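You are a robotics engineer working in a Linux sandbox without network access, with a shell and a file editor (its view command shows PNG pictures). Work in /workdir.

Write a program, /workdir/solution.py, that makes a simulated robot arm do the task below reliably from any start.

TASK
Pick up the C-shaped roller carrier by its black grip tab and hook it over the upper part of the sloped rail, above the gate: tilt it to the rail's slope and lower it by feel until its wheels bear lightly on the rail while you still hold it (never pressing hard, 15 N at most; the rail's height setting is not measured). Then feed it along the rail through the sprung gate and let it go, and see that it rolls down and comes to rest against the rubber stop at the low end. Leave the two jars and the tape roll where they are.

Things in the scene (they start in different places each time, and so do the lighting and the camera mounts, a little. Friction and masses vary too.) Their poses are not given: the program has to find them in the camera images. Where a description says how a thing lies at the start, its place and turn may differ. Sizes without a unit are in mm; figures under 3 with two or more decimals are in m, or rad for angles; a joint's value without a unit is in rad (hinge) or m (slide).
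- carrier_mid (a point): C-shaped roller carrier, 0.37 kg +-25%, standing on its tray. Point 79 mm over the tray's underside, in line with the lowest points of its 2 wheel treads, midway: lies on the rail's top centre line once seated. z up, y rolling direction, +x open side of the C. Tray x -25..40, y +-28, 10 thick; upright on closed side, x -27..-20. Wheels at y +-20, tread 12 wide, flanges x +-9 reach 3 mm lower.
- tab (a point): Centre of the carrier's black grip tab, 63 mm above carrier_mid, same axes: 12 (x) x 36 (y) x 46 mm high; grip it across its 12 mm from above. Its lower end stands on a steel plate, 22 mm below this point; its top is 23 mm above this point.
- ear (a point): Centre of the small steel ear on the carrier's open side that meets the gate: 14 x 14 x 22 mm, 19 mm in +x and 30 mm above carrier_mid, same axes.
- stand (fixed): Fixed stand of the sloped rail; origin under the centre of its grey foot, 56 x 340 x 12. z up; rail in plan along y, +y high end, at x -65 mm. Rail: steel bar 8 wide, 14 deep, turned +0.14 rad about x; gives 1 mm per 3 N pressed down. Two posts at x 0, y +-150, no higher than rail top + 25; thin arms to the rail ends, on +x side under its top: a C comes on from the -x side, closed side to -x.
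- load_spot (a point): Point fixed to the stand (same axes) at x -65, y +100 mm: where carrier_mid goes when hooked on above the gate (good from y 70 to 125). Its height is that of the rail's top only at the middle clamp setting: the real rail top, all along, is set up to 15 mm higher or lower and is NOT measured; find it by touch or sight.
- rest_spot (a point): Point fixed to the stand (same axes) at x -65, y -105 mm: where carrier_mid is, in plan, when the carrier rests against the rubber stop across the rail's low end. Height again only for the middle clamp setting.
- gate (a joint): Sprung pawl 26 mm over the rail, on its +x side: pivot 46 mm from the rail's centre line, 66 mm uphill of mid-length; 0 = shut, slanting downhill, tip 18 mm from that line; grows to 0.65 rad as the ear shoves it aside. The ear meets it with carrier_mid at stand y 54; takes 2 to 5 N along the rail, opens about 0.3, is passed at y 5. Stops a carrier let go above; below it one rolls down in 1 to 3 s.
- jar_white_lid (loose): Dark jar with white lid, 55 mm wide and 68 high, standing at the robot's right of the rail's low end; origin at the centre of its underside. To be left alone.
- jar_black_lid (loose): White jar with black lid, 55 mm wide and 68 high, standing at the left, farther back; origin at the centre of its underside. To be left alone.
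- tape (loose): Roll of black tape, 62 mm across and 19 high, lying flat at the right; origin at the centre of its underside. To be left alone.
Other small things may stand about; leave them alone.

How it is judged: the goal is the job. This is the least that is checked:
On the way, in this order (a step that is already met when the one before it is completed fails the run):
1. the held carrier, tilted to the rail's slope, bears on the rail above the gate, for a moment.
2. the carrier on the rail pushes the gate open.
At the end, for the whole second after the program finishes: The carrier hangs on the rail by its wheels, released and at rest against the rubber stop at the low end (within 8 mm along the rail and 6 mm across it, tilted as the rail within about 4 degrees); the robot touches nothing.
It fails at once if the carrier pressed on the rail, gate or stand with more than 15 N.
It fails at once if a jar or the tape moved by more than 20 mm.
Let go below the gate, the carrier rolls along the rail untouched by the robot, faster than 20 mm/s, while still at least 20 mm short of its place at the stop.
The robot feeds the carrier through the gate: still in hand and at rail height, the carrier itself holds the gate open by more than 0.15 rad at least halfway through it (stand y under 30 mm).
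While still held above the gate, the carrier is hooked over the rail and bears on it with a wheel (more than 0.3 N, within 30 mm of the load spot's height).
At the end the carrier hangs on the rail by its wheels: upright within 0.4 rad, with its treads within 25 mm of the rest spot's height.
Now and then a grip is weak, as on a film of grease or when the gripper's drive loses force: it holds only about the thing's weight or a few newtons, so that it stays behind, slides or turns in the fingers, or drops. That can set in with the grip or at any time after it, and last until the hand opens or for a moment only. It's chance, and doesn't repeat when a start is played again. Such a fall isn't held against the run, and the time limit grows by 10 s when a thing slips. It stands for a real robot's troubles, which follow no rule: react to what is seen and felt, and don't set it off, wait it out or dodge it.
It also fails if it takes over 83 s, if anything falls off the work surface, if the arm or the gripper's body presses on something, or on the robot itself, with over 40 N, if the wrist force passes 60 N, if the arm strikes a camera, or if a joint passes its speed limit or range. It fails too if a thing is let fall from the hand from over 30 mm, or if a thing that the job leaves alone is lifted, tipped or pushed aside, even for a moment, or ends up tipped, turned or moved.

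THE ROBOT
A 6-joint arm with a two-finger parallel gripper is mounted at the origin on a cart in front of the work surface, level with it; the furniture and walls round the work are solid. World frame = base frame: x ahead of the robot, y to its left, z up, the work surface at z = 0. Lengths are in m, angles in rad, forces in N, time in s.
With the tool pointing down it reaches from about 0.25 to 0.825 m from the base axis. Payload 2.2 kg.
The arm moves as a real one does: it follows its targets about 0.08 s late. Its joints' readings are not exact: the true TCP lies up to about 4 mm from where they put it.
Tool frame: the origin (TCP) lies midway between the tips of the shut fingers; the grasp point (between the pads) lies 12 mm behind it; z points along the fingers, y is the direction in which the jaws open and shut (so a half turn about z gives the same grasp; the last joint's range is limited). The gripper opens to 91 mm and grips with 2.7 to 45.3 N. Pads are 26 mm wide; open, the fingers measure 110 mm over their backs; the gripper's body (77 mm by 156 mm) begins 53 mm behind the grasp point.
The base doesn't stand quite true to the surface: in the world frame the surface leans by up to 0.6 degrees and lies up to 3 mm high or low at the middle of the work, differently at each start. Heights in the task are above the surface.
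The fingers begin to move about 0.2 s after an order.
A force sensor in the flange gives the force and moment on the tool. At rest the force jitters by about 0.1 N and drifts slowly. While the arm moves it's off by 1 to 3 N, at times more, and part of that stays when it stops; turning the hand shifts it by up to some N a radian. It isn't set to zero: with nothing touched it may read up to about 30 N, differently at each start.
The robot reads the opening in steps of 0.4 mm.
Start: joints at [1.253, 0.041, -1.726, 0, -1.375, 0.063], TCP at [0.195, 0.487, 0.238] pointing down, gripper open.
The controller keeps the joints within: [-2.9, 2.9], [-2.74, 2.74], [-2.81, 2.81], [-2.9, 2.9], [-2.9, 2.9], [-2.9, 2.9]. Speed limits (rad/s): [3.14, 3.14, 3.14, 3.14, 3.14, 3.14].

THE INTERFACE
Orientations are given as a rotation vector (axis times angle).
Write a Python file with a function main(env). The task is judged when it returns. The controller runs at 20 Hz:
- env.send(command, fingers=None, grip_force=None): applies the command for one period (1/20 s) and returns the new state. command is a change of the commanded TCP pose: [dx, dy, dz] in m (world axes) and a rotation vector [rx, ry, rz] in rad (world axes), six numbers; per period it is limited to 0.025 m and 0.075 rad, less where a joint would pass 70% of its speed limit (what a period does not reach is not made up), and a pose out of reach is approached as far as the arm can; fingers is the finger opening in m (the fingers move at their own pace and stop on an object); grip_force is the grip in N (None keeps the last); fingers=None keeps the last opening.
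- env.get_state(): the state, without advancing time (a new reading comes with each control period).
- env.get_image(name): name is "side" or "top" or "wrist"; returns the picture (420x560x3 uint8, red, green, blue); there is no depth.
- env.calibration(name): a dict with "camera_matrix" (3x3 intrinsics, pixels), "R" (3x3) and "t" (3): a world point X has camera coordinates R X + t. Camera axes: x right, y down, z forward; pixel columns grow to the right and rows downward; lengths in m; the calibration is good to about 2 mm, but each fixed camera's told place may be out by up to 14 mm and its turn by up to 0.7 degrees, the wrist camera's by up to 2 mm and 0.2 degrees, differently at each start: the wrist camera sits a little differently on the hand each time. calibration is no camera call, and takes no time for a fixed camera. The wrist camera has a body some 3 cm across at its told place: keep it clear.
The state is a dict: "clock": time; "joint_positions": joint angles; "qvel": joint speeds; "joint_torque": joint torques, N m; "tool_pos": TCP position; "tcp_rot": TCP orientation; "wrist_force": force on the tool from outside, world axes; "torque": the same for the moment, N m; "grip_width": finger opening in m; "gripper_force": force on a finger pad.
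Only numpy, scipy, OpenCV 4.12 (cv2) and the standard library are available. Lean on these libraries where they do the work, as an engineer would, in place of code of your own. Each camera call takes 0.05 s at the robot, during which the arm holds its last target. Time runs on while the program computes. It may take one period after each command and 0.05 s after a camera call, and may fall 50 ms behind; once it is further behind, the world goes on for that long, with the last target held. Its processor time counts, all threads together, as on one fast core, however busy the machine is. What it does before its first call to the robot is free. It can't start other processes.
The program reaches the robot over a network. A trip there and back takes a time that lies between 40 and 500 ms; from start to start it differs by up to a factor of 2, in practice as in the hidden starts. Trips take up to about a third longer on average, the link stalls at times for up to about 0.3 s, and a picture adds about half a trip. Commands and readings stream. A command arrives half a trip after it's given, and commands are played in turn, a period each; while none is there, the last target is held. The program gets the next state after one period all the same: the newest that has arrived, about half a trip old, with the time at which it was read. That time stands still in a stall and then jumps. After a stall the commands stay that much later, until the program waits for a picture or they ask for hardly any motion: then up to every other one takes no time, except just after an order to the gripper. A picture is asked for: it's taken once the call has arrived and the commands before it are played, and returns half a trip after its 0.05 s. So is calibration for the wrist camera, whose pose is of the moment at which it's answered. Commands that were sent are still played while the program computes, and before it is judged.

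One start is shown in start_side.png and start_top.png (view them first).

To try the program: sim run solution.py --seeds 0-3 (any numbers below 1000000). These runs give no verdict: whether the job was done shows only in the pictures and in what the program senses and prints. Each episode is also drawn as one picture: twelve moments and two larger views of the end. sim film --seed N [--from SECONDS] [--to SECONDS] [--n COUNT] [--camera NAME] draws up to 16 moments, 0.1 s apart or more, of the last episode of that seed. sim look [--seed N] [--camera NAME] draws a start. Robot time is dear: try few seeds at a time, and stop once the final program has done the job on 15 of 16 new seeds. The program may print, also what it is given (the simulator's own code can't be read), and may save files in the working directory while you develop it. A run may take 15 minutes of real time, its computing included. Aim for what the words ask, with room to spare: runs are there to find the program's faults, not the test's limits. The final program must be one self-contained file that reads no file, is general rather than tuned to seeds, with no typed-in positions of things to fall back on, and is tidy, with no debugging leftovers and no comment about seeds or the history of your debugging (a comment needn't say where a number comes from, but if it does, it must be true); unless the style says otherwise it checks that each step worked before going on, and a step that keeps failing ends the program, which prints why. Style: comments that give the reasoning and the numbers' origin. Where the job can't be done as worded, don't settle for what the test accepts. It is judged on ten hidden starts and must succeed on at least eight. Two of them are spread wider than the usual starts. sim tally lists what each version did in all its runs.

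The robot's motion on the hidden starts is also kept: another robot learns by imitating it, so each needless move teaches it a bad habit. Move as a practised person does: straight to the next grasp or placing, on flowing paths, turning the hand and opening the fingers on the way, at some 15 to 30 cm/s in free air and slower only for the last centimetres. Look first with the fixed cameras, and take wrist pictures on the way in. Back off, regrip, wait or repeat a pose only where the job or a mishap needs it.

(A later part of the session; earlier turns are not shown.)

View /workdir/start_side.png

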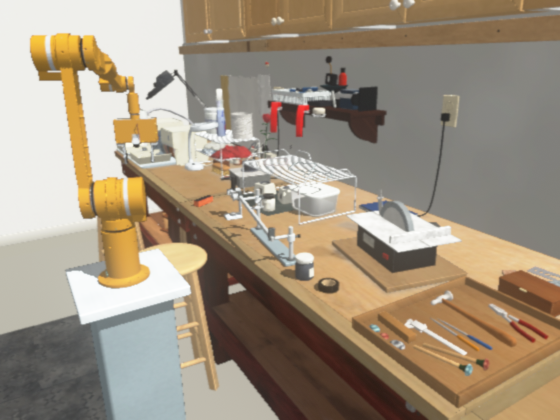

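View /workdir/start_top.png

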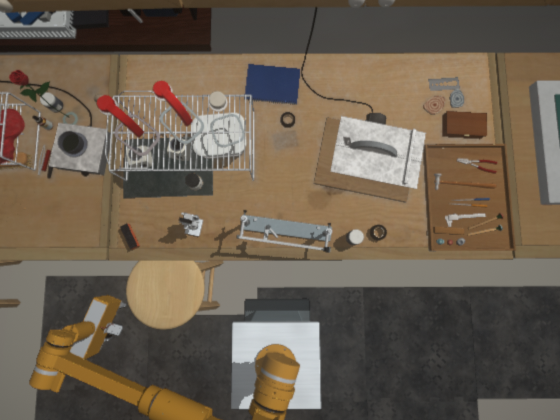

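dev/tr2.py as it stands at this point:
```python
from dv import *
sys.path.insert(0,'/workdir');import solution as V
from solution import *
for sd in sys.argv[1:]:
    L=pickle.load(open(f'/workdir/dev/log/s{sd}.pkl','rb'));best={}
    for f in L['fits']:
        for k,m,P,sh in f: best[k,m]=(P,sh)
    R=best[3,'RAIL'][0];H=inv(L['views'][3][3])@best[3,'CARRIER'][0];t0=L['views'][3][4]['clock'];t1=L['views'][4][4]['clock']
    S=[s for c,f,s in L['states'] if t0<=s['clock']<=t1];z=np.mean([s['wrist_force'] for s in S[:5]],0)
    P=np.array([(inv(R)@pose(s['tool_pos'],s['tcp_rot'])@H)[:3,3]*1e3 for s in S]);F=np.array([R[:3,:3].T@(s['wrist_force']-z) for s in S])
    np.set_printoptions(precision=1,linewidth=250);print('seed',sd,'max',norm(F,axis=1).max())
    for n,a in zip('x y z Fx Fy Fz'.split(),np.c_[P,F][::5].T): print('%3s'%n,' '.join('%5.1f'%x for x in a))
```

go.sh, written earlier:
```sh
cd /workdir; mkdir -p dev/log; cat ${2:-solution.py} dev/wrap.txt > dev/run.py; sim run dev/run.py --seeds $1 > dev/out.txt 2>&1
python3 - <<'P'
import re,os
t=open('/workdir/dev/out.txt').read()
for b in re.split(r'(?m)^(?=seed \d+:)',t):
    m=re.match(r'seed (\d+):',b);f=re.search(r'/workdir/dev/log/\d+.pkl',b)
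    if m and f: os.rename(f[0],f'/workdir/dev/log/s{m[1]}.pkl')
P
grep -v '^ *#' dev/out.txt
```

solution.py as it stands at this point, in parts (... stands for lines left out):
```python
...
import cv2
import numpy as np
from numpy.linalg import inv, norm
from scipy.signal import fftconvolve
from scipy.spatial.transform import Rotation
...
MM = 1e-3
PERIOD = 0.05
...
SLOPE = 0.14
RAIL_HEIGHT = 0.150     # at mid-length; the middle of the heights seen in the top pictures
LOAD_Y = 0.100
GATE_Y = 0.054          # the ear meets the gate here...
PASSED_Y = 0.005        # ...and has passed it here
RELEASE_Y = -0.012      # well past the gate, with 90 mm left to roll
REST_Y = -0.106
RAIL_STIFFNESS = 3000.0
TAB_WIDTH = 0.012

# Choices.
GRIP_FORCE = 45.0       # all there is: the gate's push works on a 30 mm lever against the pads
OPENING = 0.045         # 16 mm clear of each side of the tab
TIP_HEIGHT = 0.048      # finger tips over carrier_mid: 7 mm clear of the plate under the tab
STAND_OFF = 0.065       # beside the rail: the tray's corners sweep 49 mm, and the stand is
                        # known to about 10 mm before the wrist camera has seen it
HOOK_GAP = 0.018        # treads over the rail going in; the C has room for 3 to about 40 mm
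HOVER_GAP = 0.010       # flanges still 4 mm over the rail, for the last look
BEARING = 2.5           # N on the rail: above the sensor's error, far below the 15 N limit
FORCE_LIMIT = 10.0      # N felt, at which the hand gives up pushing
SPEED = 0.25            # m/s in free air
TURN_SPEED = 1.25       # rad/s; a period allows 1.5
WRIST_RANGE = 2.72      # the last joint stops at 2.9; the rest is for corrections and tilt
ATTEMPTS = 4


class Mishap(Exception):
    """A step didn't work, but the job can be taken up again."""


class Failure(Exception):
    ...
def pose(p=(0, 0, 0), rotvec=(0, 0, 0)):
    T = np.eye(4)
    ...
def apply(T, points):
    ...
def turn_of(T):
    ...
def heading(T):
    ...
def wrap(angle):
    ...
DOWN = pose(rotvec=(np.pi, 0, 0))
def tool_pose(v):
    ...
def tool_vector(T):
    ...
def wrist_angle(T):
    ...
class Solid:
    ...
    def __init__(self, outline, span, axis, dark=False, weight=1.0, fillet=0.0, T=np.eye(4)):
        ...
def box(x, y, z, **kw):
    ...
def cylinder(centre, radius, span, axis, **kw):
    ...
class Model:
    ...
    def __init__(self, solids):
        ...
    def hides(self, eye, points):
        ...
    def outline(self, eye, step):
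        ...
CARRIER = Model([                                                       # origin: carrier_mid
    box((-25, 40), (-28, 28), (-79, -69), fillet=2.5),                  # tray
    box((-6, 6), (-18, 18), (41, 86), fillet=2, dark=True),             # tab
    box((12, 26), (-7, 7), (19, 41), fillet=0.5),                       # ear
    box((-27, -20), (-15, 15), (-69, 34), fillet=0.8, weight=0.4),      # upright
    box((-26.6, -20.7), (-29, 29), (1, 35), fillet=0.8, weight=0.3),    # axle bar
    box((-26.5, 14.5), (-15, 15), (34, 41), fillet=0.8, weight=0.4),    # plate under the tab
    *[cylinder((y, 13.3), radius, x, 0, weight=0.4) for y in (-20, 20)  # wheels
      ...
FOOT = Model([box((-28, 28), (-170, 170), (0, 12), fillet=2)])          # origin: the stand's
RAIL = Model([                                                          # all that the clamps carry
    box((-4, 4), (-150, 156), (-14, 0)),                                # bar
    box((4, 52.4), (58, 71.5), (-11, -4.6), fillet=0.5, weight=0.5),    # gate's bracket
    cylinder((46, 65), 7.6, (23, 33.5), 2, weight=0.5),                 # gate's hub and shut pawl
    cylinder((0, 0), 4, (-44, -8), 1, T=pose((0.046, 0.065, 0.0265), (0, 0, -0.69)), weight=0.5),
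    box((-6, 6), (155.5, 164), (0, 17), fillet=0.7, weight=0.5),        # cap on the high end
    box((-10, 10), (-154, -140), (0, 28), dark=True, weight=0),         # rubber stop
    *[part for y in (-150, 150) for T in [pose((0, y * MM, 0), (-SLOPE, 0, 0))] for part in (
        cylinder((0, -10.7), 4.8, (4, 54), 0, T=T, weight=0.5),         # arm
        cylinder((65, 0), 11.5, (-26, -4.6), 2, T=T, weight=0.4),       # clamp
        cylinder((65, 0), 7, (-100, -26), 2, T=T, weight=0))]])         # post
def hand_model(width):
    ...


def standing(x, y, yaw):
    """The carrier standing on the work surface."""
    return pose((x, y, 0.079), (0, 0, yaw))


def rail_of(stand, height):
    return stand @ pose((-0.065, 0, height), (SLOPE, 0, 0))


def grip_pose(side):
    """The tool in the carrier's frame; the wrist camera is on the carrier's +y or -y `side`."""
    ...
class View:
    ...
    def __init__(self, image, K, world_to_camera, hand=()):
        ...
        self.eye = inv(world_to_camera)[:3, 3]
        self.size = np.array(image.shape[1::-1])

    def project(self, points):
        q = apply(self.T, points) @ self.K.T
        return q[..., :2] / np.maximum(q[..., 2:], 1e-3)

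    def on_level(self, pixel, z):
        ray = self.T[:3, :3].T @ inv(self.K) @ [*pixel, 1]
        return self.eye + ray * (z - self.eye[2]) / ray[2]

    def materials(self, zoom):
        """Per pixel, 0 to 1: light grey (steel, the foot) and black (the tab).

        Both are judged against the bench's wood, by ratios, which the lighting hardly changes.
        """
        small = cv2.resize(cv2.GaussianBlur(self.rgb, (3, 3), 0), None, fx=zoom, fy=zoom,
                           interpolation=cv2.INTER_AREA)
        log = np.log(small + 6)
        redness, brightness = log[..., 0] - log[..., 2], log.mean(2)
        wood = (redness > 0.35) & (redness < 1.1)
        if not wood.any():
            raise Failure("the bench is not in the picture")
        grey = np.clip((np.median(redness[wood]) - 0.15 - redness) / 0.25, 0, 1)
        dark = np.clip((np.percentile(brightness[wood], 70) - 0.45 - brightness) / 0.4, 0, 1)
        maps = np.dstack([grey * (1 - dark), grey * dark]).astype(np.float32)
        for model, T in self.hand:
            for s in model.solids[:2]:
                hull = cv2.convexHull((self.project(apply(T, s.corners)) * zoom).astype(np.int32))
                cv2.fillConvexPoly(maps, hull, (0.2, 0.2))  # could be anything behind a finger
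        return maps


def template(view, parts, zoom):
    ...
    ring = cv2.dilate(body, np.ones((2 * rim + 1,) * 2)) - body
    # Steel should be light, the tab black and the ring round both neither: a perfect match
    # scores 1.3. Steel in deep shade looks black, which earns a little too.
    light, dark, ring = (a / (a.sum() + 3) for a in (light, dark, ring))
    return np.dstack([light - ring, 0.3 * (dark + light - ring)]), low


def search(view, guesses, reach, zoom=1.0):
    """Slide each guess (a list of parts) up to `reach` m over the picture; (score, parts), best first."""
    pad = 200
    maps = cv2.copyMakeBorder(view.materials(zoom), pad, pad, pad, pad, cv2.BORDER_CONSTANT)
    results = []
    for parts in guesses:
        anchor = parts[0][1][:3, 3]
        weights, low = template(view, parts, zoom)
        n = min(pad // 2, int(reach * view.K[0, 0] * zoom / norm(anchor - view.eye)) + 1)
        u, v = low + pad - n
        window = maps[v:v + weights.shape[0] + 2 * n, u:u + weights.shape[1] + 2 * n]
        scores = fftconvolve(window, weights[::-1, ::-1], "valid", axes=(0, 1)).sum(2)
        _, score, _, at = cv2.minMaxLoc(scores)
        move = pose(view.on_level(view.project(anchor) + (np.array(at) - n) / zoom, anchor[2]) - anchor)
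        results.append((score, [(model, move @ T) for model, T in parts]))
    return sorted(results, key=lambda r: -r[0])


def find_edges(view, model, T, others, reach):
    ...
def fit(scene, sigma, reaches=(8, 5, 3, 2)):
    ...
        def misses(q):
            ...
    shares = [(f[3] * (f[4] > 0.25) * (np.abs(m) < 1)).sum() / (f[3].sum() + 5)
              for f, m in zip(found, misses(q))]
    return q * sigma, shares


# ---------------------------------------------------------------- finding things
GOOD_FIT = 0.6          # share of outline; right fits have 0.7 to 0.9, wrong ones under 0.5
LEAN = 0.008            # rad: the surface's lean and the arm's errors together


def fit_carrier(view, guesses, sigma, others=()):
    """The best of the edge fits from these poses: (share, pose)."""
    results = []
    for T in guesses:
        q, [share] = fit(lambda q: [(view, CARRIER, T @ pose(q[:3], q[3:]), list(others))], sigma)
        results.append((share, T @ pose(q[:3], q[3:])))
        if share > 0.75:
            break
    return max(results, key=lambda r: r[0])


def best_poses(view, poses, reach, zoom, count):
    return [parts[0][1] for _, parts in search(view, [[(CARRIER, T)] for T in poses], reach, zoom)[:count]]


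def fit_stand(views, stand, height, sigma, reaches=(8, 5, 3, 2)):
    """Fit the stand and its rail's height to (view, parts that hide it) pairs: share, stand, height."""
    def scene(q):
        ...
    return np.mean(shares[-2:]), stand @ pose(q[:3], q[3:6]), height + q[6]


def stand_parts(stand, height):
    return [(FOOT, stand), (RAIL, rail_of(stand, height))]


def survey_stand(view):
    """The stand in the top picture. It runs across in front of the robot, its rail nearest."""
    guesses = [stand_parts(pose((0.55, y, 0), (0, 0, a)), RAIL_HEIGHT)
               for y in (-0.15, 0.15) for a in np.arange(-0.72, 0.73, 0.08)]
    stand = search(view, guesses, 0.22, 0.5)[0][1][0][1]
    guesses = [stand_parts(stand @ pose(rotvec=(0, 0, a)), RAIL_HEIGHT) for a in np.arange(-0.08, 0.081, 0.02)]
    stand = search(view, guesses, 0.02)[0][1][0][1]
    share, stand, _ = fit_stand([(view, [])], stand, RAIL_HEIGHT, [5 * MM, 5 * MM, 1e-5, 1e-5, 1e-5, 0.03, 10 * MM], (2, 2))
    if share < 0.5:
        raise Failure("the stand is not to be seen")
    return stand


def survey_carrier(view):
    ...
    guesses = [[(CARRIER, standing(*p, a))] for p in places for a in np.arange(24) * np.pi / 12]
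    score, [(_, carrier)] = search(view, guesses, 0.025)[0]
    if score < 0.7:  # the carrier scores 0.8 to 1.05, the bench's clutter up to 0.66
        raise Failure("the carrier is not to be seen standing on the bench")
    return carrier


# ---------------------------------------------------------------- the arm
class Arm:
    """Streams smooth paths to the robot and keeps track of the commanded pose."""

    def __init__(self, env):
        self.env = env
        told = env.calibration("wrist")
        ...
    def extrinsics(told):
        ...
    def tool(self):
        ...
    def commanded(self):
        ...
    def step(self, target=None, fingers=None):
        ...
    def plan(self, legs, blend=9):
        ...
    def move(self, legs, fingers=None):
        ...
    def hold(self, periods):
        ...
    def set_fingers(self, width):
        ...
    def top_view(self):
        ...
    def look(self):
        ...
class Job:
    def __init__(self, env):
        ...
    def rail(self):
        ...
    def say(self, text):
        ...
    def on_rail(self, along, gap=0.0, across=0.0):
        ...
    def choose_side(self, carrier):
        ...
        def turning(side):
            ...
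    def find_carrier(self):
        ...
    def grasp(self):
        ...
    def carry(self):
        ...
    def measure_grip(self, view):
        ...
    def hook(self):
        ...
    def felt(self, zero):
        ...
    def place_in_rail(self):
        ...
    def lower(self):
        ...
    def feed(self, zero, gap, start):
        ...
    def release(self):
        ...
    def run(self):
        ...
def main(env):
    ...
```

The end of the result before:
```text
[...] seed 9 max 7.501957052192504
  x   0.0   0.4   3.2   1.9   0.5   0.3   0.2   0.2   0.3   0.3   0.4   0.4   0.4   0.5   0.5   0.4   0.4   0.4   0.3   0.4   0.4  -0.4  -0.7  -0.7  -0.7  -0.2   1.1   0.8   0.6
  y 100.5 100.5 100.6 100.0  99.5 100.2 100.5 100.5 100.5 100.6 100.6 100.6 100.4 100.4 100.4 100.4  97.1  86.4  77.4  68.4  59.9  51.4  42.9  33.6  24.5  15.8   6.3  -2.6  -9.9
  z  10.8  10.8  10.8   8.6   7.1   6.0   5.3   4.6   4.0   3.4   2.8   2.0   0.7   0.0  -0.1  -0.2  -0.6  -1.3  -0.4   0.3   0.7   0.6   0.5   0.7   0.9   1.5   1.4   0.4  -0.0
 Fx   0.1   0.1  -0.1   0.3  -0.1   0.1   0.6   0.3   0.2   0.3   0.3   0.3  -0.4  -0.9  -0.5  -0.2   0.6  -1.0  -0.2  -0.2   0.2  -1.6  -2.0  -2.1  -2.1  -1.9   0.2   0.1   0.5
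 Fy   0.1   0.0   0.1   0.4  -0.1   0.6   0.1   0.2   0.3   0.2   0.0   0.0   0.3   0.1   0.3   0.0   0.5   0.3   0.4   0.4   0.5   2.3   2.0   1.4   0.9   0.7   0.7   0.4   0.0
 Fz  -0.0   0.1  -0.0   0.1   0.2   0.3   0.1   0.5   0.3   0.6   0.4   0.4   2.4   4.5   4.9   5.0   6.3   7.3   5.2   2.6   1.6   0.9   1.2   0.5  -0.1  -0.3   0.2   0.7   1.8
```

```bash
cd /workdir; python3 - <<'E'
s=open('solution.py').read()
a=s.index("# ---------------------------------------------------------------- the arm")
s=s[:a]+'''def hunt_carrier(view, near, stand, height):
    """The carrier wherever a slip may have left it: hanging on the rail, or standing near `near`."""
    rail = rail_of(stand, height)
    parts = stand_parts(stand, height)
    places = [rail @ pose((0, y, 0)) for y in np.arange(REST_Y, 0.13, 0.012)]
    guesses = best_poses(view, [T for T in places if view.sees(T[:3, 3])], 0.005, 0.5, 2)
    best = fit_carrier(view, guesses, HANGING, parts[1:])
    if best[0] < 0.7:
        turns = [pose(rotvec=(0, 0, a)) for a in np.arange(12) * np.pi / 6]
        rough = best_poses(view, [pose((*near[:2], 0)) @ turn @ T for turn in turns for T in RESTING],
                           0.16, 0.25, 10, parts)
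        finer = [pose(T[:3, 3]) @ pose(rotvec=(0, 0, a)) @ pose(-T[:3, 3]) @ T
                 for T in rough for a in np.arange(-0.3, 0.31, 0.12)]
        guesses = best_poses(view, finer, 0.03, 0.5, 6, parts)
        best = max(best, fit_carrier(view, guesses, [8 * MM] * 3 + [0.06] * 3, parts[1:]), key=lambda r: r[0])
    return best


# ---------------------------------------------------------------- the arm
class Arm:
    """Streams smooth paths to the robot and keeps track of the commanded pose."""

    def __init__(self, env):
        self.env = env
        told = env.calibration("wrist")
        self.state = env.get_state()
        self.target = tool_vector(self.tool)
        # The told camera pose follows the joints' readings, so its mounting is needed only once.
        self.K = told["camera_matrix"]
        self.tool_to_camera = self.extrinsics(told) @ self.tool
        self.holding = False
        self.resting_force = self.state["wrist_force"]  # the sensor's reading at the last pause

    @staticmethod
    def extrinsics(told):
        return np.vstack([np.c_[told["R"], told["t"]], [0, 0, 0, 1]])

    @property
    def tool(self):
        return pose(self.state["tool_pos"], self.state["tcp_rot"])

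    @property
    def commanded(self):
        return tool_pose(self.target)

    @property
    def grip_is_weak(self):
        return self.state["gripper_force"] < 0.6 * GRIP_FORCE

    def step(self, target=None, fingers=None):
        """One period, towards a tool vector."""
        target = self.target if target is None else target
        turn = turn_of(tool_pose(target) @ inv(self.commanded))
        self.state = self.env.send(np.r_[target[:3] - self.target[:3], turn], fingers, GRIP_FORCE)
        self.target = target
        if self.holding and self.state["grip_width"] < TAB_WIDTH - 3 * MM:
            self.holding = False
            raise Mishap("the carrier slipped out of the fingers")

    def move(self, legs, fingers=None, until=lambda: False):
        """Flow through (pose, speed) legs; returns False if `until` cut the move short.

        Each leg is run at its speed; smoothing over 0.45 s rounds the corners and eases the
        start and the stop.
        """
        points = [self.target]
        for T, speed in legs:
            a, b = points[-1], tool_vector(T)
            seconds = max(norm(b[:3] - a[:3]) / speed, norm(b[3:] - a[3:]) / TURN_SPEED)
            points += list(np.linspace(a, b, int(seconds / PERIOD) + 2)[1:])
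        window = np.hanning(11)[1:-1, None]
        steps = fftconvolve(np.diff(points, axis=0), window / window.sum(), axes=0)
        for target in self.target + np.cumsum(steps, 0):
            self.step(target, fingers)
            fingers = None
            if until():
                return False
        return True

    def hold(self, periods):
        forces = []
        for _ in range(periods):
            self.step()
            forces.append(self.state["wrist_force"])
        self.resting_force = np.mean(forces[-3:], 0)

    def close(self):
        """Shut the fingers and wait for them to squeeze, or to meet; returns the opening."""
        self.step(fingers=0.0)
        widths = []
        while len(widths) < 40:
            self.step()
            widths.append(self.state["grip_width"])
            stopped = len(widths) > 3 and widths[-4] - widths[-1] < 0.5 * MM and widths[-1] < OPENING / 2
            if stopped or not self.grip_is_weak:
                break
        return widths[-1]

    def open(self):
        """Open the fingers and wait until they are clear of the tab."""
        self.holding = False
        self.step(fingers=OPENING)
        for _ in range(40):
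            if self.state["grip_width"] > 0.6 * OPENING:
                return
            self.step()
        raise Failure("the fingers don't open")

    def top_view(self):
        told = self.env.calibration("top")
        return View(self.env.get_image("top"), told["camera_matrix"], self.extrinsics(told))

    def look(self):
        """A wrist picture, once the arm has caught up with its target."""
        self.hold(3)
        image = self.env.get_image("wrist")
        self.state = self.env.get_state()
        lag = inv(self.commanded) @ self.tool
        if norm(lag[:3, 3]) > 8 * MM or norm(turn_of(lag)) > 0.04:
            self.target = tool_vector(self.tool)  # a limit cut some command short, for good
        hand = (hand_model(self.state["grip_width"]), self.tool)
        return View(image, self.K, self.tool_to_camera @ inv(self.tool), [hand])


# ---------------------------------------------------------------- the job
class Job:
    def __init__(self, env):
        self.arm = Arm(env)
        self.home = self.arm.commanded
        top = self.arm.top_view()
        self.stand, self.height = survey_stand(top), RAIL_HEIGHT
        self.carrier = survey_carrier(top)  # its pose when last seen out of the hand
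        self.in_hand = None                 # its pose in the tool frame; None unless gripped since
        self.side = self.choose_side(self.carrier)
        self.has_borne = False              # the wheels have borne on the rail at the load spot
        # While the held carrier is on the rail: its commanded place, and the force sensor's zero.
        self.along = self.gap = self.zero = None

    def say(self, text):
        print(f"{self.arm.state['clock']:5.1f} s  {text}")

    @property
    def rail(self):
        return rail_of(self.stand, self.height)

    def on_rail(self, along, gap=0.0, across=0.0):
        """The tool's pose that puts the held carrier there in the rail's frame."""
        return self.rail @ pose((across, along, gap)) @ inv(self.in_hand)

    def held_place(self):
        """Where the held carrier is in the rail's frame: across, along, gap."""
        return (inv(self.rail) @ self.arm.tool @ self.in_hand)[:3, 3]

    def felt(self):
        """The force on the held carrier, in the rail's frame."""
        return self.rail[:3, :3].T @ (self.arm.state["wrist_force"] - self.zero)

    def hangs(self, carrier):
        T = inv(self.rail) @ carrier
        return abs(T[0, 3]) < 6 * MM and abs(T[2, 3]) < 8 * MM and norm(turn_of(T)) < 0.2

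    def is_at_stop(self, carrier):
        T = inv(self.rail) @ carrier
        return self.hangs(carrier) and abs(T[1, 3] - REST_Y) < 6 * MM and norm(turn_of(T)) < 0.07

    def choose_side(self, carrier):
        """Of the two grips half a turn apart, the reachable one with less turning in all."""
        def turning(side):
            pick, place = carrier @ grip_pose(side), self.rail @ pose((0, LOAD_Y, 0)) @ grip_pose(side)
            yaws = [self.arm.target[5], tool_vector(pick)[5], tool_vector(place)[5]]
            return np.abs(np.diff(yaws)).sum() + 100 * (abs(wrist_angle(pick)) > WRIST_RANGE - 0.15)

        return min((-1, 1), key=turning)

    # ------------------------------------------------------------ picking up
    def approach(self):
        """Come in over the carrier as the top camera saw it, and measure it on the way down."""
        rough = self.carrier
        # The tips stay 37 mm over the tab, as the top camera may be out by 30 mm sideways.
        self.arm.move([(pose((0, 0, 0.075)) @ rough @ grip_pose(self.side), SPEED)], OPENING)
        view = self.arm.look()
        for turns in (np.arange(-0.3, 0.31, 0.1), np.arange(0, 2 * np.pi, 0.15)):
            guesses = best_poses(view, [rough @ pose(rotvec=(0, 0, a)) for a in turns], 0.045, 0.5, 3)
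            share, self.carrier = fit_carrier(view, guesses, [0.01, 0.01, 0.005, LEAN, LEAN, 0.1])
            if share > GOOD_FIT:
                self.say(f"carrier found at {np.round(self.carrier[:2, 3], 3)}, fit {share:.2f}")
                return
        raise Failure("the wrist camera doesn't find the carrier where the top camera saw it")

    def grasp(self):
        arm = self.arm
        if abs(wrist_angle(self.carrier @ grip_pose(self.side))) > WRIST_RANGE:
            self.side = -self.side
        grip = self.carrier @ grip_pose(self.side)
        off = inv(grip) @ arm.commanded
        legs = [(grip @ pose((0, 0, -0.012)), 0.15), (grip, 0.06)]
        if off[2, 3] > -0.012 and abs(off[1, 3]) < 0.008 and norm(turn_of(off)) < 0.3 and abs(off[0, 3]) < 0.03:
            legs = legs[1:]  # the fingers are still round the tab
        else:
            # Line up while the tips are over the tab, which goes 38 mm deep between them.
            legs.insert(0, (grip @ pose((0, 0, -0.048)), 0.15))
            if off[2, 3] > -0.045:
                legs.insert(0, (pose((0, 0, 0.055 + off[2, 3])) @ arm.commanded, 0.15))
        arm.move(legs)
        empty = arm.state["wrist_force"]
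        width = arm.close()
        # The pads centre the tab and square it up; along them it stays where it was.
        seen = inv(arm.tool) @ self.carrier
        self.in_hand = pose((seen[0, 3], 0, seen[2, 3] - TIP_HEIGHT)) @ inv(grip_pose(self.side))
        if abs(width - TAB_WIDTH) > 2.5 * MM:
            raise Mishap(f"the fingers closed to {width / MM:.0f} mm, not on the tab")
        arm.holding = True
        self.along = None
        if self.hangs(self.carrier):
            self.measure_grip(arm.look())
            _, self.along, self.gap = (inv(self.rail) @ arm.commanded @ self.in_hand)[:3, 3]
            self.zero = empty - (0, 0, WEIGHT)

    def carry(self):
        """Lift the carrier and bring it round the rail's high end to its -x side, tilted."""
        arm = self.arm
        picked = arm.target
        # Straight up at first, so that a carrier which stays behind isn't dragged over.
        start, end = pose((0, 0, 0.045)) @ arm.commanded, self.on_rail(LOAD_Y, HOOK_GAP, -STAND_OFF)
        a, b = tool_vector(start), tool_vector(end)
        legs = [(start, 0.18)]
        here = apply(inv(self.stand), a[:3])
        if here[0] > -0.055 - STAND_OFF and here[1] > 0.17:
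            # Round the cap on the high end (stand x -65, y 161 mm) at the same distance.
            corner = apply(self.stand, (-0.057 - STAND_OFF, 0.153 + STAND_OFF, 0))[:2]
            first, second = norm(corner - a[:2]), norm(b[:2] - corner)
            via = a + (b - a) * first / (first + second)
            via[:2] = corner
            legs.append((tool_pose(via), SPEED))

        # With a weak grip, make for the nearer support: the spot it came from, or the rail.
        def turn_back():
            return arm.grip_is_weak and norm(arm.target[:2] - picked[:2]) < 0.6 * norm(arm.target[:2] - b[:2])

        if not arm.move(legs + [(end, SPEED)], until=turn_back):
            self.put_back(picked)
            raise Mishap("the grip went weak, so the carrier was put down")

    def put_back(self, picked):
        arm = self.arm
        # From 42 mm up the tray clears the bench, however far the tab has slid down the pads.
        if arm.target[2] > picked[2] + 0.042:
            arm.move([(tool_pose(np.r_[picked[:2], picked[2] + 0.042, picked[3:5], arm.target[5]]), SPEED)])
        seen = self.measure_grip(arm.look())
        down = pose((*seen[:2, 3], self.carrier[2, 3] + 1 * MM), (0, 0, heading(seen)))
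        if seen[2, 3] > down[2, 3] + 1 * MM:
            arm.move([(down @ inv(self.in_hand), 0.06)])
        arm.open()

    def measure_grip(self, view):
        """See how the carrier lies in the hand, and return its pose.

        It can slide and turn only along the pads; sideways only the camera's mounting is in doubt.
        """
        expected, rail = self.arm.tool @ self.in_hand, [(RAIL, self.rail)]
        sigma = [1.5 * MM, 5 * MM, 5 * MM, 0.05, LEAN, LEAN]
        best = fit_carrier(view, [expected], sigma, rail)
        if best[0] < 0.72:
            pivot = pose((0, 0, 0.06))
            slipped = [expected @ pose((0, slide, -drop)) @ pivot @ pose(rotvec=(a, 0, 0)) @ inv(pivot)
                       for slide in (-0.02, 0, 0.02) for drop in (0, 0.014, 0.028) for a in np.arange(-0.4, 0.41, 0.1)]
            guesses = best_poses(view, slipped, 0.01, 0.5, 5)
            best = max(best, fit_carrier(view, guesses, sigma, rail), key=lambda r: r[0])
        share, seen = best
        if share < 0.5:
            raise Mishap("the carrier is not to be made out in the hand")
        change = inv(expected) @ seen
        if norm(change[:3, 3]) > 4 * MM or norm(turn_of(change)) > 0.03:
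            self.say(f"the carrier has moved in the fingers by {norm(change[:3, 3]) / MM:.0f} mm and "
                     f"{norm(turn_of(change)):.2f} rad, fit {share:.2f}")
        self.in_hand = inv(self.arm.tool) @ seen
        return seen

    # ------------------------------------------------------------ on the rail
    def hook(self):
        """Measure the rail from beside it, slide the C over it, and measure again from there."""
        arm = self.arm
        view = arm.look()
        views = [(view, [(CARRIER, self.measure_grip(view))])]
        share, stand, height = find_rail(views, self.stand)
        if share < GOOD_FIT:
            raise Mishap("the rail is not to be made out from beside it")
        self.stand, self.height = stand, height
        legs = [(self.on_rail(LOAD_Y, HOOK_GAP, -0.03), 0.15),
                (self.on_rail(LOAD_Y, HOOK_GAP - 0.003, -0.003), 0.1), (self.on_rail(LOAD_Y, HOVER_GAP), 0.04)]
        _, along, gap = self.held_place()
        if abs(along - LOAD_Y) > 0.02 or not -0.005 < gap < 0.045:  # too far out to correct on the way
            legs.insert(0, (self.on_rail(LOAD_Y, HOOK_GAP, -STAND_OFF), 0.15))
        arm.move(legs)
        # Together the two pictures fix the rail's height by parallax.
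        view = arm.look()
        views.append((view, [(CARRIER, self.measure_grip(view))]))
        share, stand, height = fit_stand(views, self.stand, self.height, STAND_DOUBT, (3, 2, 2))
        if share < GOOD_FIT:
            raise Mishap("the rail is not to be made out under the wheels")
        self.stand, self.height = stand, height
        self.say(f"hooked over the rail, which is set {height / MM:.0f} mm high, fit {share:.2f}")

    def lower(self):
        """Lower the carrier by feel until its wheels bear on the rail."""
        arm = self.arm
        gap, self.zero = HOVER_GAP, arm.resting_force
        off = inv(self.on_rail(LOAD_Y, gap)) @ arm.commanded
        if norm(off[:3, 3]) > 4 * MM or norm(turn_of(off)) > 0.02:  # it has shifted in the fingers
            arm.move([(self.on_rail(LOAD_Y, gap), 0.05)])
            arm.hold(3)
            self.zero = arm.resting_force
        history, touching = [], 0
        while touching < 2:
            across, _, now = self.held_place()
            if gap < -8 * MM or len(history) > 200:
                raise Mishap("the wheels don't find the rail")
            # The sensor's error wanders, so compare with what it read just higher up.
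            higher = [force for at, force in history if at > now + 1.5 * MM][-8:]
            if len(higher) == 8:
                self.zero = np.mean(higher, 0)
            history.append((now, arm.state["wrist_force"]))
            touching = touching + 1 if self.felt()[2] > 1.3 else 0
            # Sight has been good to 3 mm, so creep from 5.5 mm. The command never leads the
            # reading by more than 2.5 mm (7.5 N), however late that is. A joint that reverses
            # sticks and sends the hand aside for a moment: the flanges wait for that to pass.
            if gap > 5.5 * MM:
                gap -= 0.012 * PERIOD
            elif not touching and now - gap < 2.5 * MM and abs(across) < 1.2 * MM:
                gap -= 0.004 * PERIOD
            arm.step(tool_vector(self.on_rail(LOAD_Y, gap)))
        # Take back the command's lead, which would else turn into pressure.
        self.along, self.gap = LOAD_Y, max(gap, self.held_place()[2] - 0.6 * MM)
        self.say(f"the wheels touch, {self.held_place()[2] / MM:+.1f} mm from where they were expected to")

    def press(self):
        """One period at the commanded place along the rail, holding the pressure at BEARING."""
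        force = self.felt()
        if norm(force[:2]) > FORCE_LIMIT or force[2] > FORCE_LIMIT + 2:
            raise Mishap(f"the carrier is caught on something, with {norm(force):.0f} N")
        # PI control on the rail's spring; half a second is slow enough for the link's delay.
        excess = np.clip(force[2] - BEARING, -2, 8) / RAIL_STIFFNESS
        self.gap += excess * PERIOD / 0.5
        if abs(self.gap) > 0.012:
            raise Mishap("the wheels have lost the rail")
        self.arm.step(tool_vector(self.on_rail(self.along, self.gap + 0.25 * excess)))
        return force[2]

    def bear(self):
        """Rest the wheels on the rail at the load spot for a moment."""
        forces = []
        while len(forces) < 8 or min(forces[-6:]) < 1.0:
            if len(forces) > 60:
                raise Mishap("the wheels don't bear on the rail")
            forces.append(self.press())
        self.has_borne = True
        self.say(f"bearing on the rail with {np.mean(forces[-6:]):.1f} N")

    def roll(self, to, until=lambda: False):
        """Roll the held carrier along the rail; returns False if `until` cut that short."""
        count = int(abs(to - self.along) / FEED_SPEED / PERIOD) + 1
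        for step in np.convolve(np.full(count, (to - self.along) / count), np.full(10, 0.1)):
            self.along += step
            self.press()
            if until():
                return False
        return True

    def feed(self):
        """Push the carrier through the gate, and see that it is through and still on the rail."""
        arm = self.arm
        for _ in range(2):
            # A weak grip wouldn't open the gate; the shut gate keeps the carrier for a fresh one.
            if not self.roll(RELEASE_Y, until=lambda: arm.grip_is_weak and self.along > GATE_Y):
                self.roll(GATE_Y + 4 * MM)
                arm.open()
                raise Mishap("the grip went weak, so the carrier was left at the gate")
            view = arm.look()
            seen = self.measure_grip(view)
            share, stand, height = fit_stand([(view, [(CARRIER, seen)])], self.stand, self.height,
                                             0.3 * STAND_DOUBT, (3, 2))
            across, along, _ = (inv(rail_of(stand, height) if share > GOOD_FIT else self.rail) @ seen)[:3, 3]
            print("#", share, across, along)
            if abs(across) > 3.2 * MM:  # 2 mm of play and a millimetre's doubt
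                raise Mishap("the rail isn't between the wheels' flanges")
            if along < PASSED_Y - 5 * MM:
                self.say(f"through the gate, at {along / MM:.0f} mm")
                return
            _, self.along, self.gap = (inv(self.rail) @ arm.commanded @ self.in_hand)[:3, 3]
        arm.open()
        raise Mishap("the carrier slides in the fingers instead of passing the gate")

    def release(self):
        """Let go and draw back, to where the wrist camera sees the rail's low end."""
        arm = self.arm
        arm.open()
        # A camera on the uphill side has to follow the carrier some way to see it.
        here = inv(self.rail) @ arm.commanded
        legs = [(self.rail @ pose(shift) @ here, 0.2) for shift in ((0, 0, 0.045), (0, -0.06 * (self.side > 0), 0.09))]
        arm.move(legs)

    # ------------------------------------------------------------ after letting go, or a slip
    def unhook(self):
        """Back out to the side of the rail, the carrier still in hand."""
        across, along, gap = self.held_place()
        gap = max(gap, HOOK_GAP)
        self.arm.move([(self.on_rail(along, gap, across), 0.08), (self.on_rail(along, gap, -STAND_OFF), 0.15),
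                       (self.on_rail(LOAD_Y, HOOK_GAP, -STAND_OFF), 0.15)])
        self.along = None

    def watch(self, near):
        """The free carrier's pose once it has come to rest, or None if it isn't in sight."""
        last, misses = None, 0
        for _ in range(25):
            view = self.arm.look()
            share, seen = fit_carrier(view, [] if last is None else [last], HANGING, [(RAIL, self.rail)])
            if share < GOOD_FIT:
                share, seen = hunt_carrier(view, near, self.stand, self.height)
            print("#", round(self.arm.state['clock'],2), round(share,2), np.round((inv(self.rail) @ seen)[:3,3]*1e3,1), np.round(turn_of(inv(self.rail) @ seen),3))
            if share < GOOD_FIT:
                last, misses = None, misses + 1
                if misses == 2:
                    break
            elif last is not None and np.abs(view.project(apply(seen, CARRIER.corners))
                                             - view.project(apply(last, CARRIER.corners))).mean() < 0.4:
                return seen
            else:
                last = seen
        return None

    def locate(self):
        """Find the carrier that has left the hand: from where the hand is, or else from higher up."""
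        arm = self.arm
        near = (arm.tool @ self.in_hand)[:3, 3]
        arm.open()
        seen = self.watch(near)
        if seen is None:
            above = tool_pose(np.r_[arm.target[:2], 0.36, 0, 0, arm.target[5]])
            # Back a little, so that the picture's middle is under the hand.
            arm.move([(above @ pose((0.03, 0, 0)), SPEED)])
            seen = self.watch(near)
        if seen is None:
            raise Failure("the carrier is not to be found after it left the hand")
        self.carrier, self.in_hand = seen, None

    def attempt(self):
        """Take the job up wherever it stands; returns once the carrier rests at the stop."""
        arm = self.arm
        if arm.holding:
            self.unhook()
        else:
            if self.in_hand is not None:
                self.locate()
            if self.is_at_stop(self.carrier):
                return
            if not self.hangs(self.carrier) and self.carrier[2, 2] < 0.95:
                raise Failure("the carrier has fallen over")
            self.grasp()
            if self.along is None:
                self.carry()
        if self.along is None:
            self.hook()
            self.lower()
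            self.bear()
        elif not self.has_borne:  # it dropped onto the rail before it was lowered
            self.roll(LOAD_Y)
            self.bear()
        self.feed()
        self.release()
        self.locate()
        if not self.is_at_stop(self.carrier):
            raise Mishap("the carrier has not come to rest at the stop")

    def run(self):
        rough = self.carrier
        self.approach()
        # The top camera is out by nearly as much at the stand as it was at the carrier.
        self.stand = pose((*(self.carrier[:2, 3] - rough[:2, 3]), 0)) @ self.stand
        for _ in range(ATTEMPTS):
            try:
                self.attempt()
                self.say("done: the carrier rests against the stop")
                return
            except Mishap as mishap:
                self.say(mishap)
                why = mishap
        raise Failure(f"{ATTEMPTS} attempts have failed; in the last, {why}")


def main(env):
    try:
        Job(env).run()
    except Failure as why:
        print("stopped:", why)
'''
s=s.replace("OPENING = 0.045         # 16 mm clear","OPENING = 0.056         # 22 mm clear")
s=s.replace("TAB_WIDTH = 0.012\n","TAB_WIDTH = 0.012\nWEIGHT = 3.6\n")
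s=s.replace("# flanges still 4 mm over","# flanges still 7 mm over")
s=s.replace("FORCE_LIMIT = 10.0      # N felt, at which the hand gives up pushing\n","FORCE_LIMIT = 9.0       # N along or across the rail at which to give up; the gate takes up to 5\nFEED_SPEED = 0.04       # m/s\n")
s=s.replace("WRIST_RANGE = 2.72      # the last joint stops at 2.9; the rest is for corrections and tilt\nATTEMPTS = 4","WRIST_RANGE = 2.82      # the last joint stops at 2.9\nATTEMPTS = 5")
s=s.replace('''    def on_level(self''','''    def sees(self, point):
        return (np.abs(self.project(point) / self.size - 0.5) < 0.5).all()

    def on_level(self''')
s=s.replace("def materials(self, zoom):","def materials(self, zoom, ignored):")
s=s.replace('''        Both are judged against the bench's wood, by ratios, which the lighting hardly changes.
''','''        Both are judged against the bench's wood, by ratios, which the lighting hardly changes.
        The hand and the `ignored` parts get a value that neither attracts nor repels a match.
''')
s=s.replace('''        for model, T in self.hand:
            for s in model.solids[:2]:
                hull = cv2.convexHull((self.project(apply(T, s.corners)) * zoom).astype(np.int32))
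                cv2.fillConvexPoly(maps, hull, (0.2, 0.2))  # could be anything behind a finger
''','''        for model, T in self.hand + list(ignored):
            for s in model.solids:
                shape = np.clip(self.project(apply(T, s.corners)) * zoom, -3e4, 3e4)
                cv2.fillConvexPoly(maps, cv2.convexHull(shape.round().astype(np.int32)), (0.2, 0.2))
''')
s=s.replace("def search(view, guesses, reach, zoom=1.0):","def search(view, guesses, reach, zoom=1.0, ignored=()):").replace("view.materials(zoom)","view.materials(zoom, ignored)")
s=s.replace('''def best_poses(view, poses, reach, zoom, count):
    return [parts[0][1] for _, parts in search(view, [[(CARRIER, T)] for T in poses], reach, zoom)[:count]]''','''def best_poses(view, poses, reach, zoom, count, ignored=()):
    """The `count` best of these carrier poses, each slid to where it matches the picture."""
    ranked = search(view, [[(CARRIER, T)] for T in poses], reach, zoom, ignored)
    return [parts[0][1] for _, parts in ranked[:count]]''')
s=s.replace("    results = []\n    for T in guesses:","    results = [(0.0, np.eye(4))]\n    for T in guesses:")
s=s.replace('''errors together
''','''errors together
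HANGING = [2 * MM, 10 * MM, 2 * MM, LEAN, 0.05, LEAN]  # a hanging carrier rolls and swings
STAND_DOUBT = np.array([5 * MM, 5 * MM, 5 * MM, LEAN, LEAN, 0.02, 10 * MM])  # pose, rail's height
''')
s=s.replace('''def survey_stand(view):''','''def find_rail(views, rough):
    """The stand in a wrist picture, knowing its place roughly and the rail's height not at all."""
    fits = []
    for reach, turns in ((0.02, [0]), (0.045, [-0.04, 0, 0.04])):
        guesses = [stand_parts(rough @ pose(rotvec=(0, 0, a)), RAIL_HEIGHT + h * MM)
                   for h in range(-18, 19, 6) for a in turns]
        for _, [(_, stand), (_, rail)] in search(views[0][0], guesses, reach, 0.5, views[0][1])[:4]:
            fits.append(fit_stand(views, stand, (inv(stand) @ rail)[2, 3], STAND_DOUBT))
            if fits[-1][0] > 0.77:
                return fits[-1]
    return max(fits, key=lambda r: r[0])


def survey_stand(view):''')
s=s.replace('''def rail_of(''','''def resting(rotvec):
    """The carrier turned so, and set down on the work surface."""
    T = pose(rotvec=rotvec)
    return pose((0, 0, -apply(T, CARRIER.corners)[:, 2].min())) @ T


# Standing; on either side, propped by a flange; on its back; on its front, propped by the ear.
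RESTING = [resting(r) for r in ((0, 0, 0), (1.48, 0, 0), (-1.48, 0, 0), (0, -1.54, 0), (0, 1.69, 0))]


def rail_of(''')
open('solution.py','w').write(s)
E
bash dev/go.sh 10-13;  grep '^ *#' dev/out.txt; cd dev; python3 tr2.py 10 11 12 13
```

```text
seed 10: ran (18.01 s, 1.04 s of it while the program computed)
  peaks (forces smoothed over 0.04 s; joint_speed as a share of its limit): {'wrist_N': 5.83, 'joint_speed': 0.39}
  printed:
      2.5 s  carrier found at [0.431 0.304], fit 0.82
      7.5 s  hooked over the rail, which is set 144 mm high, fit 0.79
     10.4 s  the wheels touch, -0.5 mm from where they were expected to
     10.8 s  bearing on the rail with 2.2 N
     14.3 s  through the gate, at -11 mm
     16.7 s  done: the carrier rests against the stop
    /workdir/dev/log/226781257.pkl
seed 11: ran (18.41 s, 0.57 s of it while the program computed)
  peaks (forces smoothed over 0.04 s; joint_speed as a share of its limit): {'wrist_N': 4.65, 'joint_speed': 0.35}
  printed:
      2.5 s  carrier found at [0.484 0.382], fit 0.86
      9.3 s  hooked over the rail, which is set 133 mm high, fit 0.85
     11.2 s  the wheels touch, +4.8 mm from where they were expected to
     11.6 s  bearing on the rail with 2.3 N
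     15.1 s  through the gate, at -12 mm
     17.1 s  done: the carrier rests against the stop
    /workdir/dev/log/226782644.pkl
seed 12: ran (18.41 s, 0.65 s of it while the program computed)
  peaks (forces smoothed over 0.04 s; joint_speed as a share of its limit): {'wrist_N': 5.93, 'joint_speed': 0.24}
  printed:
      2.8 s  carrier found at [0.515 0.453], fit 0.86
      8.4 s  hooked over the rail, which is set 140 mm high, fit 0.80
     10.8 s  the wheels touch, +0.4 mm from where they were expected to
     11.2 s  bearing on the rail with 3.0 N
     14.8 s  through the gate, at -12 mm
     17.1 s  done: the carrier rests against the stop
    /workdir/dev/log/226779398.pkl
seed 13: ran (19.36 s, 1.03 s of it while the program computed)
  peaks (forces smoothed over 0.04 s; joint_speed as a share of its limit): {'wrist_N': 5.77, 'joint_speed': 0.34}
  printed:
      2.5 s  carrier found at [0.438 0.382], fit 0.79
      8.2 s  the carrier has moved in the fingers by 4 mm and 0.00 rad, fit 0.76
      9.9 s  hooked over the rail, which is set 131 mm high, fit 0.81
     11.8 s  the wheels touch, +3.5 mm from where they were expected to
     12.2 s  bearing on the rail with 2.9 N
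     15.7 s  through the gate, at -12 mm
     18.0 s  done: the carrier rests against the stop
    /workdir/dev/log/226784342.pkl
seed 10 drawn, picture: /workdir/pics/film_18_10.png
seed 11 drawn, picture: /workdir/pics/film_18_11.png
seed 12 drawn, picture: /workdir/pics/film_18_12.png
seed 13 drawn, picture: /workdir/pics/film_18_13.png
4 run
    # 0.8666666666666667 0.0012225985856326171 -0.011240820238665683
    # 16.43 0.79 [  -0.2 -106.4   -1.4] [0.008 0.011 0.001]
    # 16.69 0.79 [  -0.2 -106.8   -2.1] [0.01  0.01  0.002]
    # 0.9170725108225108 0.0010265126984188577 -0.011879942721791735
    # 16.81 0.79 [   0.3 -107.1    2.2] [-0.001  0.017 -0.006]
    # 17.09 0.77 [-1.00e-01 -1.07e+02  3.10e+00] [-0.002  0.019 -0.007]
    # 0.8211352657004831 0.0006284042240483623 -0.011548526357229305
    # 16.72 0.75 [  -0.7 -107.1   -1.5] [0.003 0.006 0.001]
    # 17.07 0.75 [  -0.8 -106.9   -2.2] [0.004 0.006 0.003]
    # 0.9036453000204792 0.0007722182540036981 -0.011641751346854088
    # 17.73 0.78 [  -0.7 -106.9    1. ] [-0.003  0.015 -0.004]
    # 18.02 0.78 [  -0.7 -106.8    1.5] [-0.003  0.014 -0.005]
seed 10 max 5.434214012615595
  x  -0.3   2.6   2.4   1.9   0.5   0.3   0.2   0.2   0.2   0.2   0.2   0.4   0.4   0.3   0.1   0.1   0.1   0.0  -0.2  -0.8  -0.9  -0.9  -0.3   1.1   0.8   0.6   0.5
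  y 100.0 100.8 100.5 101.2 100.6 100.5 100.4 100.4 100.3 100.3 100.3 100.4 100.3 100.6  98.7  88.9  77.9  68.0  58.1  49.2  38.7  28.1  18.1   8.2  -1.9  -9.3 -11.6
  z   8.2  10.3   8.9   8.5   6.4   5.1   3.8   2.9   1.9   0.9  -0.1  -0.6  -0.6  -0.6  -1.3  -1.3  -0.7  -0.5  -0.6  -1.0  -1.1  -1.2  -1.4  -1.2  -1.5  -1.7  -1.8
 Fx   0.2  -0.0  -0.2   0.6   0.0   0.0   0.6   0.3   0.3   0.1  -0.0  -0.5  -0.5   0.2   0.8   0.3   0.0   0.9   0.9  -2.2  -1.8  -1.8  -2.5   0.7   0.5   0.6   0.7
 Fy   0.2  -0.2   0.2   0.4   0.3  -0.1  -0.3  -0.1   0.2   0.1   0.1   0.2   0.3   0.2   0.6   0.5   0.5   0.6  -0.1   2.9   2.2   1.2   0.8   0.2   0.5   0.1   0.5
 Fz   0.0   0.0  -0.1   0.4   0.1   0.1  -0.0  -0.4  -0.1   0.1   0.6   2.3   2.0   2.3   3.8   3.3   1.3   0.5   0.8   0.8   1.1   1.6   1.7   1.0   1.4   1.5   1.5
seed 11 max 5.342833125052321
  x  -1.3  -0.1   3.0   0.9   0.6   0.7   0.6   0.5   0.4   0.4   0.3   0.3   0.4   0.1   0.0  -0.4  -0.5  -0.2  -0.0   0.4   0.5   0.4   0.3
  y  99.9 100.0 100.8 100.4 100.2 100.1  99.9  99.8 100.3 100.4 100.4  93.4  82.3  71.9  61.9  53.0  42.9  32.4  22.1  12.0   1.9  -7.2 -11.3
  z  14.5  14.8  12.7  11.1   8.9   7.6   6.4   4.9   4.7   4.7   4.7   3.6   4.6   4.9   5.0   4.9   4.8   5.0   5.0   5.3   5.6   5.9   5.6
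 Fx   0.1  -0.2  -0.1  -0.0   0.4   0.4   0.4   0.6   1.0   1.1   0.1   0.4   0.7   0.4   0.4  -1.5  -2.5  -2.7  -2.7  -0.2   0.2   0.5   0.6
 Fy  -0.3   0.0   0.2   0.5   0.4  -0.1   0.0  -0.1  -0.1  -0.3   0.3   1.0   0.3   0.3   1.0   3.2   2.3   1.5   1.1   0.2   0.1   0.6   0.7
 Fz   0.2   0.0   0.1   0.4  -0.2  -0.1   0.1   1.6   2.4   2.0   2.2   5.2   2.8   1.8   1.8   2.4   2.2   2.1   2.3   1.9   0.9   0.6   2.0
seed 12 max 4.978009997085893
  x   0.1   3.0   3.4   0.9   0.5   0.3   0.3   0.3   0.3   0.4   0.4   0.4   0.4   0.2  -0.1  -0.1  -0.2  -0.2  -0.8  -0.6  -0.4  -0.3   0.5   0.4   0.3
  y 100.4 100.3 101.2 100.7 100.6 100.4 100.3 100.3 100.3 100.4 100.7 100.7 100.7  96.3  85.6  75.3  65.2  55.3  46.2  35.5  24.7  15.0   5.1  -4.4 -10.3
  z  10.9  11.1   9.7   7.0   6.1   4.4   3.4   2.4   1.4   0.6   0.2   0.2   0.2  -0.4   0.3   0.5   0.4   0.3  -0.0  -0.2  -0.3  -0.3  -0.3  -0.5  -0.7
 Fx   0.4  -0.1   0.2   0.8   0.3   0.4   0.1   0.5   0.5   0.1  -0.1  -0.2  -0.0   0.4   0.7   0.3   0.0   0.2  -1.7  -2.0  -2.4  -2.6   0.8   0.6   1.0
 Fy   0.1  -0.0  -0.1  -0.0  -0.3  -0.0  -0.1   0.0   0.0  -0.1  -0.4  -0.6  -0.5   1.0   0.6   0.0   0.2   0.8   2.8   2.0   1.0   0.3   1.0   0.1   0.1
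 Fz  -0.0   0.0   0.3   0.5   0.2   0.1   0.4  -0.0   0.0   1.9   3.1   3.1   3.2   4.3   1.9   1.1   1.0   1.0   1.3   1.5   2.1   1.7   1.9   1.7   2.1
seed 13 max 4.40776993434632
  x  -1.0   2.5   3.8   1.1   0.7   0.4   0.4   0.4   0.4   0.4   0.9   0.8   0.3   0.2   0.1  -0.5  -0.4  -0.5  -0.5   0.6   0.5   0.3
  y  90.3  89.2  90.4  89.7  89.6  89.4  90.0  90.2  90.2  90.2  86.3  75.3  64.8  55.1  45.1  36.1  25.8  15.6   5.0  -5.2 -14.9 -20.8
  z  10.9  10.7   8.8   5.7   4.9   3.6   2.8   2.3   2.3   2.3   2.3   1.9   2.6   2.8   2.8   2.8   3.2   3.2   2.6   2.5   2.4   2.3
 Fx   0.4  -0.1   0.4   0.5   0.5   0.2  -0.3  -0.2  -0.5  -0.4   0.9   0.6   0.5   0.6   0.2  -1.8  -1.8  -1.8  -2.5  -1.1   0.1   1.3
 Fy  -0.1  -0.1  -0.3  -0.0   0.2   0.1  -0.3  -0.5  -0.5  -0.3   0.2   0.3  -0.1   0.1   0.2   2.3   1.8   1.0  -0.8   0.5   0.2   0.5
 Fz   0.1   0.0   0.1  -0.4  -0.2  -0.2   1.3   2.9   2.7   3.0   2.9   3.8   1.7   1.7   1.6   1.6   0.1   1.1   2.5   2.7   3.7   4.1
```

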